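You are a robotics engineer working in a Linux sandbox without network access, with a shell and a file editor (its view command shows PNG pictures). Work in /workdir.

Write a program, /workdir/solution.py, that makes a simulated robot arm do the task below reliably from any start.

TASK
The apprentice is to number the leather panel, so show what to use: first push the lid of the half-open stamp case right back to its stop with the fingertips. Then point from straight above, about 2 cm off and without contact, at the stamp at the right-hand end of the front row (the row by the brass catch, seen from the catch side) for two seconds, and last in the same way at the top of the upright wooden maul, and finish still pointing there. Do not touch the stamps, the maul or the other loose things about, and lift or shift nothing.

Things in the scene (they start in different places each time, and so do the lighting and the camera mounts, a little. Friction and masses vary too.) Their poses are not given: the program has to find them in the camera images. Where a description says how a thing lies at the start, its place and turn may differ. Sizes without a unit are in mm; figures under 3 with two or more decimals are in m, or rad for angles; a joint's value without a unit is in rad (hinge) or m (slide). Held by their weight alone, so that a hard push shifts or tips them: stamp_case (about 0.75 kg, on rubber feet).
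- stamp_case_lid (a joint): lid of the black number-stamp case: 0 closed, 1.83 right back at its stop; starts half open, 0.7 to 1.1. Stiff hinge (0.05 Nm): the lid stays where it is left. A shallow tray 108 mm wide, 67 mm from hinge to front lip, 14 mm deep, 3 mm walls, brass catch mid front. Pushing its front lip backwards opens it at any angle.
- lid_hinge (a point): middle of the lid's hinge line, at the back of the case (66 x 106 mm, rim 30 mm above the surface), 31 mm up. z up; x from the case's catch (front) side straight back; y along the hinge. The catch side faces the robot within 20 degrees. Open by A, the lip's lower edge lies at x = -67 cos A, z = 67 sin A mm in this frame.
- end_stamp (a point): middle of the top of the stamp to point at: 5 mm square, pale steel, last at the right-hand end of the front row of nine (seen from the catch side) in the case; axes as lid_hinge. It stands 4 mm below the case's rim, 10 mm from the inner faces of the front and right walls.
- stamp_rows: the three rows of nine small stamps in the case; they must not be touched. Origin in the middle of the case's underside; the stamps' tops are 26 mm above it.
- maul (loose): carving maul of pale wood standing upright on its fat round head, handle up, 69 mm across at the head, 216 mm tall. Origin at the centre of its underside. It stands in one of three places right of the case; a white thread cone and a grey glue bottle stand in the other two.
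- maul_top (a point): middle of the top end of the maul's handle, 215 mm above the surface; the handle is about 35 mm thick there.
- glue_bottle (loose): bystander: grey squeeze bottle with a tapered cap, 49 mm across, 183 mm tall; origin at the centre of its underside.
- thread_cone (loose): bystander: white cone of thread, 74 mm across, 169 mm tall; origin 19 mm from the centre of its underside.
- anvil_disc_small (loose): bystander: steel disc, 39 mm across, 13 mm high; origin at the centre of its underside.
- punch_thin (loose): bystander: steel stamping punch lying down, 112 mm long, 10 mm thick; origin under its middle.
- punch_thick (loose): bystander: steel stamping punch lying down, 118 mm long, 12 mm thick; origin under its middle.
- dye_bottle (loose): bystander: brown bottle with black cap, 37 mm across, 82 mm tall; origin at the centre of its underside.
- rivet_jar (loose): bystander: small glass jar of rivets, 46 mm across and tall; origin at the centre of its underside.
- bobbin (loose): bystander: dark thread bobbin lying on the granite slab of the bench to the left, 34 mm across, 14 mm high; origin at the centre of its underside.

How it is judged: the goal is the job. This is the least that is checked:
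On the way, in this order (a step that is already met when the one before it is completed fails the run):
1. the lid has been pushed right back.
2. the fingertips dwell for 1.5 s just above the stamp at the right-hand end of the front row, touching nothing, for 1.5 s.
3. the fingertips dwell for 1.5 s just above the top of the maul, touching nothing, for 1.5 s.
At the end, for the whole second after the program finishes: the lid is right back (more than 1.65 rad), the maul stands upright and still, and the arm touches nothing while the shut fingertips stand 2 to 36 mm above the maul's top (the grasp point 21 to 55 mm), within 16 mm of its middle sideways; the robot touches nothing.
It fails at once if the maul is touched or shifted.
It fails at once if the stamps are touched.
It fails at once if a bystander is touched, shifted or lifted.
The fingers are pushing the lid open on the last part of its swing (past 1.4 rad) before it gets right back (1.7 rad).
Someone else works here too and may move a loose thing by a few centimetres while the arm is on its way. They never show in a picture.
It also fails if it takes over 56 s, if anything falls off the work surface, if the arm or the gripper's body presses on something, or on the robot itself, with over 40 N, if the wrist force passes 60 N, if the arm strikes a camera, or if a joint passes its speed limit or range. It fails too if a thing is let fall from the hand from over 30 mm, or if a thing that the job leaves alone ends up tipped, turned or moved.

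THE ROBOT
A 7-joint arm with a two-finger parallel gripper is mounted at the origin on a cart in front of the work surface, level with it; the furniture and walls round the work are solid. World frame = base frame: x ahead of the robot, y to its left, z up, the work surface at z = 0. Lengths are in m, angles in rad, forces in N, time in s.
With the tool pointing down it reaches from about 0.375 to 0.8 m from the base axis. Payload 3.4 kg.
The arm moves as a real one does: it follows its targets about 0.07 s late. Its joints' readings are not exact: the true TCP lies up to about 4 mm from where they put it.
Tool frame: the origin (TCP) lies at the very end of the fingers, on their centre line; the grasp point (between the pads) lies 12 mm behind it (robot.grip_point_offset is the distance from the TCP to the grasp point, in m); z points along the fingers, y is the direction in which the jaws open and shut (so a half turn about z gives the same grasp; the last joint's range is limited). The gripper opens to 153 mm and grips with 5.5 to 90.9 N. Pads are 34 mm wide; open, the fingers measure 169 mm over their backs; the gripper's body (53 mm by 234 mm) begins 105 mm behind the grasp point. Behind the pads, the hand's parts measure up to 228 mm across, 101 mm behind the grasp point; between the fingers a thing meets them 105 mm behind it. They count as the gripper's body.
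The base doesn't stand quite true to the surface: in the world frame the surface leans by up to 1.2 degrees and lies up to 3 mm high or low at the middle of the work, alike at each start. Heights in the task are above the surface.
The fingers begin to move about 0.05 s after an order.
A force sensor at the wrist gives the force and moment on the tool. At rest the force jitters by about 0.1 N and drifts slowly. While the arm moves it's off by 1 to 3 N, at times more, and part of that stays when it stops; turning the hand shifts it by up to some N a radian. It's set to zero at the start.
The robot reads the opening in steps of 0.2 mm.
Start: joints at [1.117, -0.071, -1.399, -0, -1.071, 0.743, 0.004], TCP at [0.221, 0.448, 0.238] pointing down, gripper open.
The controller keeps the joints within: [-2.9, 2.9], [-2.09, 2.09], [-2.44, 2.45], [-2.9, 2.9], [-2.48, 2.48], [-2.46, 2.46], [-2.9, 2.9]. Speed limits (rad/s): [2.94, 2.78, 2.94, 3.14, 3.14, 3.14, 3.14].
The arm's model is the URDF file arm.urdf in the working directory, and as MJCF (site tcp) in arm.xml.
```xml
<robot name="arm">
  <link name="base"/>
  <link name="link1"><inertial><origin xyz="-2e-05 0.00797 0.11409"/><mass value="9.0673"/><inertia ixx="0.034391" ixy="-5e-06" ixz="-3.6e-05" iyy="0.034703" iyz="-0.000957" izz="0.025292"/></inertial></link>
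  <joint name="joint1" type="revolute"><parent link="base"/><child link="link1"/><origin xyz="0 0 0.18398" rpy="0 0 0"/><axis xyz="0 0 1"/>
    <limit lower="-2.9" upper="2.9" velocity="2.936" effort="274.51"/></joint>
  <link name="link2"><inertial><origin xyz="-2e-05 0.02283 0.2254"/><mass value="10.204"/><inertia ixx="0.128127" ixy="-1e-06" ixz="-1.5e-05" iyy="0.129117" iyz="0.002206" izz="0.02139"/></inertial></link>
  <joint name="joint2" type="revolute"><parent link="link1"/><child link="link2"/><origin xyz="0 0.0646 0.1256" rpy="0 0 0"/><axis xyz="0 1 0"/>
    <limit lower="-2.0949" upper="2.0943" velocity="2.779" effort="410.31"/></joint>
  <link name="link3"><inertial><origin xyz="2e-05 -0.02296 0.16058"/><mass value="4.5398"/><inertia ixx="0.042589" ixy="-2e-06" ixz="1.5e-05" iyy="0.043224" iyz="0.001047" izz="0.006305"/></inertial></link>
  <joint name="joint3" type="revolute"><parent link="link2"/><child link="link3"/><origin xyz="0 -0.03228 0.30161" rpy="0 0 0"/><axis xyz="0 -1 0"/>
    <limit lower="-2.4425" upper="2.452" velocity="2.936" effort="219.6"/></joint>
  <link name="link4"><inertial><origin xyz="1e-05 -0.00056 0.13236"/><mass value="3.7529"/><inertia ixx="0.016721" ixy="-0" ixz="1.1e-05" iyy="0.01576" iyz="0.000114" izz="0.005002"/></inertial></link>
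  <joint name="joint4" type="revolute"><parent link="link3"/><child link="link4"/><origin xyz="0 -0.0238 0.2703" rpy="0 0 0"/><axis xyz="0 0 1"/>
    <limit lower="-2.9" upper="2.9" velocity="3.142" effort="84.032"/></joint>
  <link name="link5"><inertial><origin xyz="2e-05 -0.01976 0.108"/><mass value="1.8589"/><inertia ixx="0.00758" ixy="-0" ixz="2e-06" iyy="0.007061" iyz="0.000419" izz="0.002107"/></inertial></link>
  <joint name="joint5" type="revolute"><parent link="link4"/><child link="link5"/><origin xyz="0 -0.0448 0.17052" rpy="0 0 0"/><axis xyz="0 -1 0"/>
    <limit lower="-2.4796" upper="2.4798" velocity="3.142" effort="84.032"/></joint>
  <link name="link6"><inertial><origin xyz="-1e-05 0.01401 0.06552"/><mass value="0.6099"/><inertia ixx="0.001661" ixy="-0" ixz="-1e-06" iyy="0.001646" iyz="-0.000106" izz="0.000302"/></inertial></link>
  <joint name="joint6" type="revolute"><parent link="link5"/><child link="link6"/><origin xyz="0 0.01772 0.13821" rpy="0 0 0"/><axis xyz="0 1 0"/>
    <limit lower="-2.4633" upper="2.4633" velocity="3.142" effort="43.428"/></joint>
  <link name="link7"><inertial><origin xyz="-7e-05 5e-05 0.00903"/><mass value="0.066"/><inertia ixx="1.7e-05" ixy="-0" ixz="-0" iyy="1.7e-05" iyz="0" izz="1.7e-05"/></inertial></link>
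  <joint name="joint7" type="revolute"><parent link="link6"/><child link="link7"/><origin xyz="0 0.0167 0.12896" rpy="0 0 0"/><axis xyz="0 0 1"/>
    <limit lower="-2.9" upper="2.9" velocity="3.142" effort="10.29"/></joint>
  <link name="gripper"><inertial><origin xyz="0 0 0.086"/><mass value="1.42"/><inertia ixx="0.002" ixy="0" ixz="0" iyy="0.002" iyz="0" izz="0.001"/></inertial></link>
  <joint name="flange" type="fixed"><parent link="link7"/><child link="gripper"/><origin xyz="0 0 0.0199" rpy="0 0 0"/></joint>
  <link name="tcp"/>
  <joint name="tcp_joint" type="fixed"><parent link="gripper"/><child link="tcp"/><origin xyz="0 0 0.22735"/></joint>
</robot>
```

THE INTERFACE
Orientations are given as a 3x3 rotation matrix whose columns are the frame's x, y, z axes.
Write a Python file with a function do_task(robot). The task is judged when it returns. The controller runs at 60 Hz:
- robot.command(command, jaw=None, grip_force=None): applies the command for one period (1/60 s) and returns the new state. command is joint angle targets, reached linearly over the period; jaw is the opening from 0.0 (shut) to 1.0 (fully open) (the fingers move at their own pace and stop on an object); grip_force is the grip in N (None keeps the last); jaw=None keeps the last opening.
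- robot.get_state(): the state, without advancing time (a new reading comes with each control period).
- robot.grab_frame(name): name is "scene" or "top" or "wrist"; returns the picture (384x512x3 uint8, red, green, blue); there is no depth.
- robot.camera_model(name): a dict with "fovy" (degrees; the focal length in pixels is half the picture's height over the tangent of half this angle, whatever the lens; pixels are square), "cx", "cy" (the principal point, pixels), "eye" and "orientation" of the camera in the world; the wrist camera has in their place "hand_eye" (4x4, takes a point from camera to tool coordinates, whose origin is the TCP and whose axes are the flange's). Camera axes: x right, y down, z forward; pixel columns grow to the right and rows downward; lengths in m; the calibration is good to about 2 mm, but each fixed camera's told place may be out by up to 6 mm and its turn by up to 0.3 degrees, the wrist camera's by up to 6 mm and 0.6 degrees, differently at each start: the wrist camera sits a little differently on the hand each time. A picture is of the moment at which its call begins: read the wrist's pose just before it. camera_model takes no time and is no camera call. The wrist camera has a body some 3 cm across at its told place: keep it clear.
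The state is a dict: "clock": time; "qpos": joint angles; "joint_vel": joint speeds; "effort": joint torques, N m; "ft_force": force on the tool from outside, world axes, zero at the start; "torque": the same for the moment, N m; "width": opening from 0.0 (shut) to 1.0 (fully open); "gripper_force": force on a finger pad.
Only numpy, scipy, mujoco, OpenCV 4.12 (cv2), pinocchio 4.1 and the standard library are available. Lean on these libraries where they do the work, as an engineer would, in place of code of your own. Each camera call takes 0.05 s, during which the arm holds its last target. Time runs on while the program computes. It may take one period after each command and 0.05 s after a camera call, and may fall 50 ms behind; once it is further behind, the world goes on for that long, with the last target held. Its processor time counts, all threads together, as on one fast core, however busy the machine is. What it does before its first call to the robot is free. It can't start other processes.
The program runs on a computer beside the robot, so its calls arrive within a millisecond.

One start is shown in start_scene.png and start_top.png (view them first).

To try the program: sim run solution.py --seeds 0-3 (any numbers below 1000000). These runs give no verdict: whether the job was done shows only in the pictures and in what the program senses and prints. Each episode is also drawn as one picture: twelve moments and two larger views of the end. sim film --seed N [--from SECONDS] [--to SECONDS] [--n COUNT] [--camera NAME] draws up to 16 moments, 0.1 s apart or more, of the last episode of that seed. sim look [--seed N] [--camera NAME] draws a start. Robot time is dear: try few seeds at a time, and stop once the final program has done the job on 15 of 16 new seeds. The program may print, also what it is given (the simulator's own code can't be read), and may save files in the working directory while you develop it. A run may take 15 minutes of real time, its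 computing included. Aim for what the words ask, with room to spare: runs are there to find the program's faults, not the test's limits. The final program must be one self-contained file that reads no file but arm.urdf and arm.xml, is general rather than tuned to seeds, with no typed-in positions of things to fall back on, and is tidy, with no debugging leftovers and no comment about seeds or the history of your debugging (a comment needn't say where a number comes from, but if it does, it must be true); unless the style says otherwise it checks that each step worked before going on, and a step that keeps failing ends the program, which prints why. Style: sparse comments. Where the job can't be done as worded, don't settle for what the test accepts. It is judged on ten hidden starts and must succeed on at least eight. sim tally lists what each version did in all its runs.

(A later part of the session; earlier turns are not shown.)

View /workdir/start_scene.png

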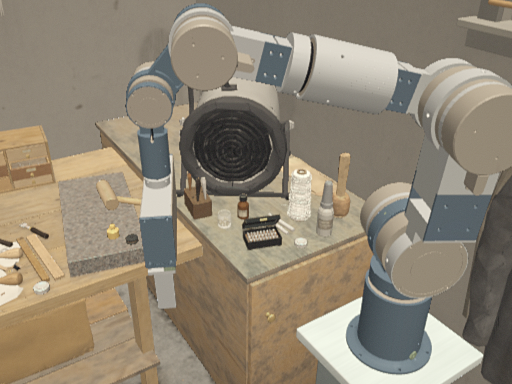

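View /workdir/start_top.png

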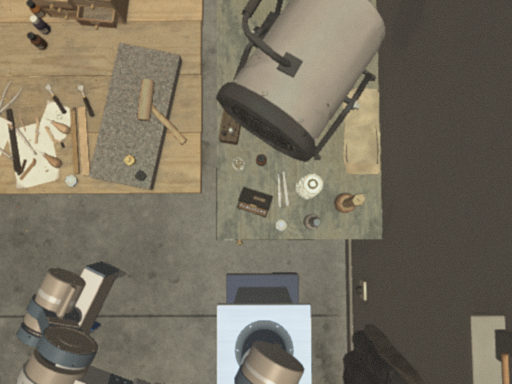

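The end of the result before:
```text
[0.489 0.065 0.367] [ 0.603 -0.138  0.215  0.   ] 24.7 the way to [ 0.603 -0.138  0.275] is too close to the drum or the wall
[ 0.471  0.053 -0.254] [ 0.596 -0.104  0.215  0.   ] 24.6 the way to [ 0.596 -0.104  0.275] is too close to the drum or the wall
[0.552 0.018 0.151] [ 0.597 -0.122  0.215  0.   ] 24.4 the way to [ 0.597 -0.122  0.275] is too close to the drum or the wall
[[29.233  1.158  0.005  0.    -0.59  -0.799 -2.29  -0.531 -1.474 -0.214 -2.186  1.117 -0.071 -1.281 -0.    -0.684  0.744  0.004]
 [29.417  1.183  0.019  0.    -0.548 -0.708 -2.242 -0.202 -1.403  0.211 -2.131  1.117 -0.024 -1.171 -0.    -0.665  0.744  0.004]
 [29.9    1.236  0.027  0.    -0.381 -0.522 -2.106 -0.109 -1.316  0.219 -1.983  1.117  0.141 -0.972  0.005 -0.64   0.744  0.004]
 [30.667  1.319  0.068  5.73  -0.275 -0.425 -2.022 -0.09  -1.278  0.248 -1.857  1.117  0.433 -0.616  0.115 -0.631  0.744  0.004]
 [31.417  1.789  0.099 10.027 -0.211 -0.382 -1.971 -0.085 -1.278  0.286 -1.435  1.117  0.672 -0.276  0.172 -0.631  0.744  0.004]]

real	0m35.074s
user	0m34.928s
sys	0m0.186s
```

```bash
cd /workdir; sim run dev.py --seeds 1-2
```

```text
seed 1: ran (29.5 s, 0.08 s of it while the program computed)
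  peaks (forces smoothed over 0.04 s; joint_speed as a share of its limit): {'wrist_N': 2.48, 'joint_speed': 0.38}
  printed:
      2.8 find_case [ 0.5138  0.0858  0.0364  0.3032  0.0172 -0.0026  0.8459] agree 0.85
      4.0 follow_case [0.5148 0.0851 0.0357 0.303  0.0142 0.0027 0.834 ] agree 0.92
      5.2 follow_case [0.5147 0.0849 0.0362 0.3024 0.015  0.0053 0.8301] agree 0.92
      8.9 follow_case [0.514  0.0854 0.0364 0.3011 0.0172 0.0051 1.6138] agree 0.82
    creep: remaining 0.216 went 0.251 rest 0.10 [ 0.1  0.   0.  -0.1  0.1  0.1 -0.  -0.1 -0.2 -0.2 -0.2 -0.2 -0.2 -0.3 -0.2 -0.1 -0.1  0.2] [-0.2 -0.2 -0.   0.4  1.   1.1]
     14.7 find_case [0.5144 0.0857 0.0357 0.3025 0.018  0.0054 1.859 ] agree 0.83
    lid at 1.86 rad
     16.6 follow_case [0.5143 0.0851 0.0366 0.3007 0.0083 0.0064 1.8485] agree 0.85
     17.7 follow_case [0.5144 0.0849 0.0368 0.2994 0.006  0.0068 1.8482] agree 0.82
     20.1 follow_case [0.5144 0.085  0.0368 0.3    0.0055 0.0112 1.8436] agree 0.81
    pointed at the end stamp
     23.5 find_maul [ 0.47   -0.1397  0.209   3.1546] agree 1.00
     24.7 follow_maul [ 0.4697 -0.1403  0.2091  3.1808] agree 0.98
     25.8 follow_maul [ 0.4697 -0.1414  0.2091  3.1538] agree 0.80
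     28.2 follow_maul [ 0.4697 -0.1414  0.2091  3.1504] agree 0.84
    pointing at the maul, the hand 0 degrees from upright
    peak after creep 1.65
    min clearance 0.048
    data/r_77985.pkl
seed 2: ran (29.85 s, 0.08 s of it while the program computed)
  peaks (forces smoothed over 0.04 s; joint_speed as a share of its limit): {'wrist_N': 2.1, 'joint_speed': 0.36}; upsets: ['stamp_case was moved 19 mm at 1.8 s']
  printed:
      2.9 find_case [ 0.5772  0.0708  0.0348 -0.2967  0.0111 -0.0052  0.9591] agree 0.91
      4.2 follow_case [ 0.5762  0.0703  0.0348 -0.298   0.0046 -0.0012  0.9274] agree 0.95
      5.4 follow_case [ 0.5763  0.0697  0.0349 -0.2998  0.0077 -0.002   0.8769] agree 0.92
      9.1 follow_case [ 0.5763  0.0704  0.0352 -0.3003  0.0139  0.0002  1.6048] agree 0.85
    creep: remaining 0.225 went 0.260 rest 0.63 [0.7 0.8 0.8 0.8 0.9 0.8 0.8 0.8 0.8 0.7 0.7 0.7 0.8 0.7 0.7 0.7 0.6 0.5 0.8] [0.4 0.3 0.5 1.  1.6 1.8]
     14.9 find_case [ 0.5772  0.0706  0.0353 -0.3002  0.0045 -0.004   1.8672] agree 0.77
    lid at 1.87 rad
     16.9 follow_case [ 0.577   0.0696  0.0355 -0.3018  0.0037  0.0002  1.8671] agree 0.78
     17.9 follow_case [ 0.5772  0.0694  0.0353 -0.3019  0.0009  0.0035  1.8685] agree 0.71
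     20.3 follow_case [ 0.5772  0.0694  0.035  -0.3013  0.0043  0.0023  1.8516] agree 0.72
    pointed at the end stamp
     23.8 find_maul [ 0.5262 -0.1262  0.211   3.8665] agree 1.00
     25.1 follow_maul [ 0.525  -0.1268  0.2111  3.8685] agree 0.89
     26.1 follow_maul [ 0.5247 -0.1272  0.2112  3.9029] agree 0.90
     28.6 follow_maul [ 0.5249 -0.1272  0.2113  3.8853] agree 0.86
    pointing at the maul, the hand 0 degrees from upright
    peak after creep 1.88
    min clearance 0.038
    data/r_01180.pkl
seed 1 drawn, picture: /workdir/pics/film_5_1.png
seed 2 drawn, picture: /workdir/pics/film_5_2.png
2 run
```

View /workdir/pics/film_5_2.png

```bash
cd /workdir; cat > show.py <<'E'
import pickle,sys,numpy as np,cv2,solution as S
def views(f):
    d=pickle.load(open(f,'rb'))
    return d,[(r,S.View(r['image'].astype(np.float32),r['K'],r['eye'],r['axes'],r['clear'])) for r in d['rec']]
def draw(r,v,f=2,half=120):
    st=r['out'] if r['out'] is not None else r['arg'];solids=[];pts=None
    if len(st)==7: c=S.Case(st);solids=c.solids();pts=c.to_world(S.STAMPS)
    elif len(st)==4: solids=S.maul_face(st)
    c=np.clip(v.project(np.vstack(solids) if solids else st[None]).mean(0).astype(int),half,(512-half,384-half))-half
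    im=r['image'][c[1]:c[1]+2*half,c[0]:c[0]+2*half,::-1];im=cv2.resize(im,None,fx=f,fy=f,interpolation=cv2.INTER_CUBIC)
    for s in solids: cv2.polylines(im,[cv2.convexHull(np.rint((v.project(s)-c+.5)*f-.5).astype(np.int32))],True,(0,255,0) if r['out'] is not None else (0,0,255))
    if pts is not None:
        for p in np.rint((v.project(pts)-c+.5)*f-.5).astype(int): cv2.circle(im,tuple(p),1,(0,0,255),-1)
    cv2.putText(im,f"{r['t']:.1f} {r['name']}",(5,15),0,.5,(0,255,255));return im
def tile(ims,n=4,out='a.png'):
    while len(ims)%n: ims.append(ims[0]*0)
    cv2.imwrite(out,np.vstack([np.hstack(ims[i:i+n]) for i in range(0,len(ims),n)]))
if __name__=='__main__':
    d,V=views(sys.argv[1]);tile([draw(r,v) for r,v in V])
E
python3 show.py data/r_01180.pkl
python3 -c "
import pickle,numpy as np
np.set_printoptions(precision=2,suppress=True,linewidth=170)
for f in ['77985','01180']:
    d=pickle.load(open(f'data/r_{f}.pkl','rb'));n=d['mark'][0];F=np.array([s['ft_force'] for s in d['log']])
    print(F[n-12:n+36:2].T);print(F[290:530].reshape(-1,12,3).mean(1).T)
"
```

View /workdir/a.png

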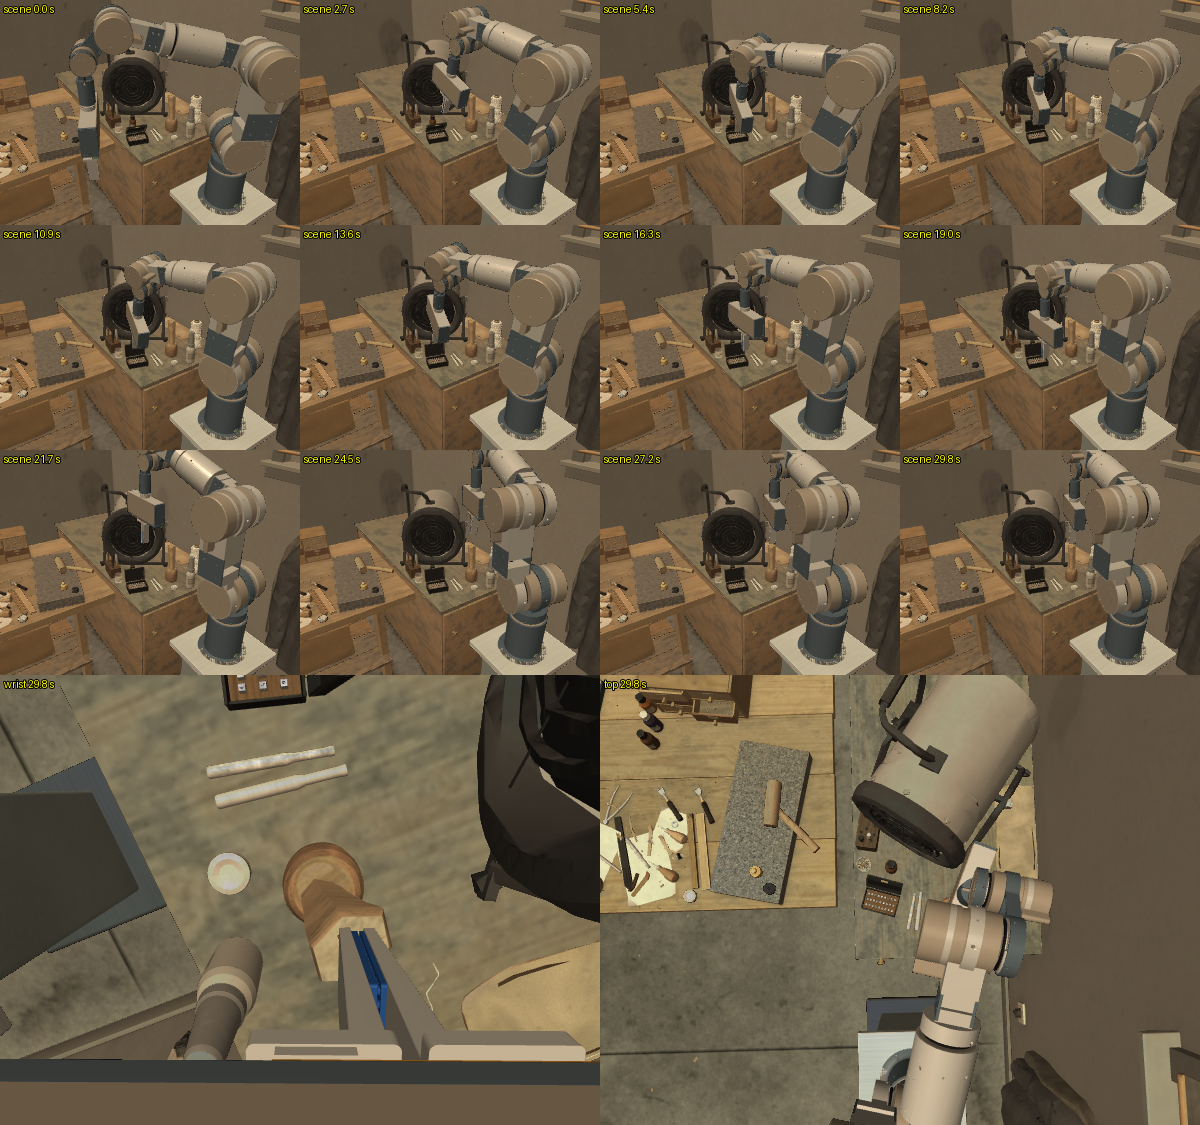

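```text
[[-0.36 -0.46 -0.36 -0.09 -0.3  -1.26 -1.25 -1.33 -1.38 -1.53 -1.11 -0.91  0.38  0.88  1.18  0.76  0.51  0.68  0.15  0.11  0.62  0.47  0.45  0.31]
 [ 1.27  1.31  1.06  1.02  1.06  0.69  0.57  0.79  0.85  0.71  0.83  0.8   0.86  1.2   1.16  1.25  1.12  1.32  1.47  1.56  1.39  1.69  1.42  1.51]
 [ 0.61  0.59  0.75  0.49  0.83  1.21  1.06  1.31  1.13  1.09  1.17  1.38  0.61  0.64  0.68  0.43  1.17  0.96  0.84  1.29  0.94  0.34  0.78  0.9 ]]
[[ 0.36  0.23  0.25  0.35 -0.03 -0.23 -0.71 -0.62 -0.7  -0.8  -1.21 -1.5  -0.69 -0.68 -0.55 -0.48 -0.47 -0.51 -0.52 -0.53]
 [ 1.4   1.29  1.33  1.36  1.31  1.31  1.34  1.5   1.6   1.71  1.84  1.49  0.79  1.04  1.21  1.46  1.34  1.37  1.33  1.23]
 [ 0.69  0.62  0.53  0.43  0.49  0.55 -0.03 -0.27 -0.44 -0.31 -0.1   0.81  0.72 -0.29  0.21  0.61  0.82  0.81  0.81  0.82]]
[[-0.37 -0.43 -0.39 -0.33 -0.36 -1.45 -1.75 -1.42 -1.59 -1.78 -1.63 -1.27  0.03  0.5   0.42  0.48  0.19 -0.01  0.33  0.48  0.29 -0.23 -0.35 -0.26]
 [ 0.39  0.55  0.46  0.31  0.4   0.57  0.6   0.54  0.53  0.58  0.41  0.3  -0.34 -0.37 -0.29 -0.35 -0.29 -0.15 -0.18  0.19  0.48  0.34  0.52  0.44]
 [ 0.28  0.62  0.49  0.64  0.52  0.98  1.07  0.95  1.03  0.87  0.84  1.01  0.36  0.2   0.17  0.55  0.58  0.77  0.63  0.4   0.29  0.39  0.61  0.28]]
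[[-0.09 -0.14 -0.37 -0.13 -0.19 -0.04 -0.1  -0.24  0.07 -1.02 -1.1  -1.16 -1.07 -1.45 -1.11 -0.87 -0.68 -0.56 -0.64 -0.64]
 [-0.03  0.1   0.12 -0.13  0.07  0.17  0.12  0.02  0.21  1.13  1.25  1.32  0.55 -0.03 -0.03  0.45  0.47  0.28  0.2   0.14]
 [-0.11  0.31  0.26  0.41  0.29  0.18  0.22  0.02  0.   -0.06  0.08  0.04  0.78 -0.6  -0.34  0.64  0.49  0.37  0.31  0.24]]
```

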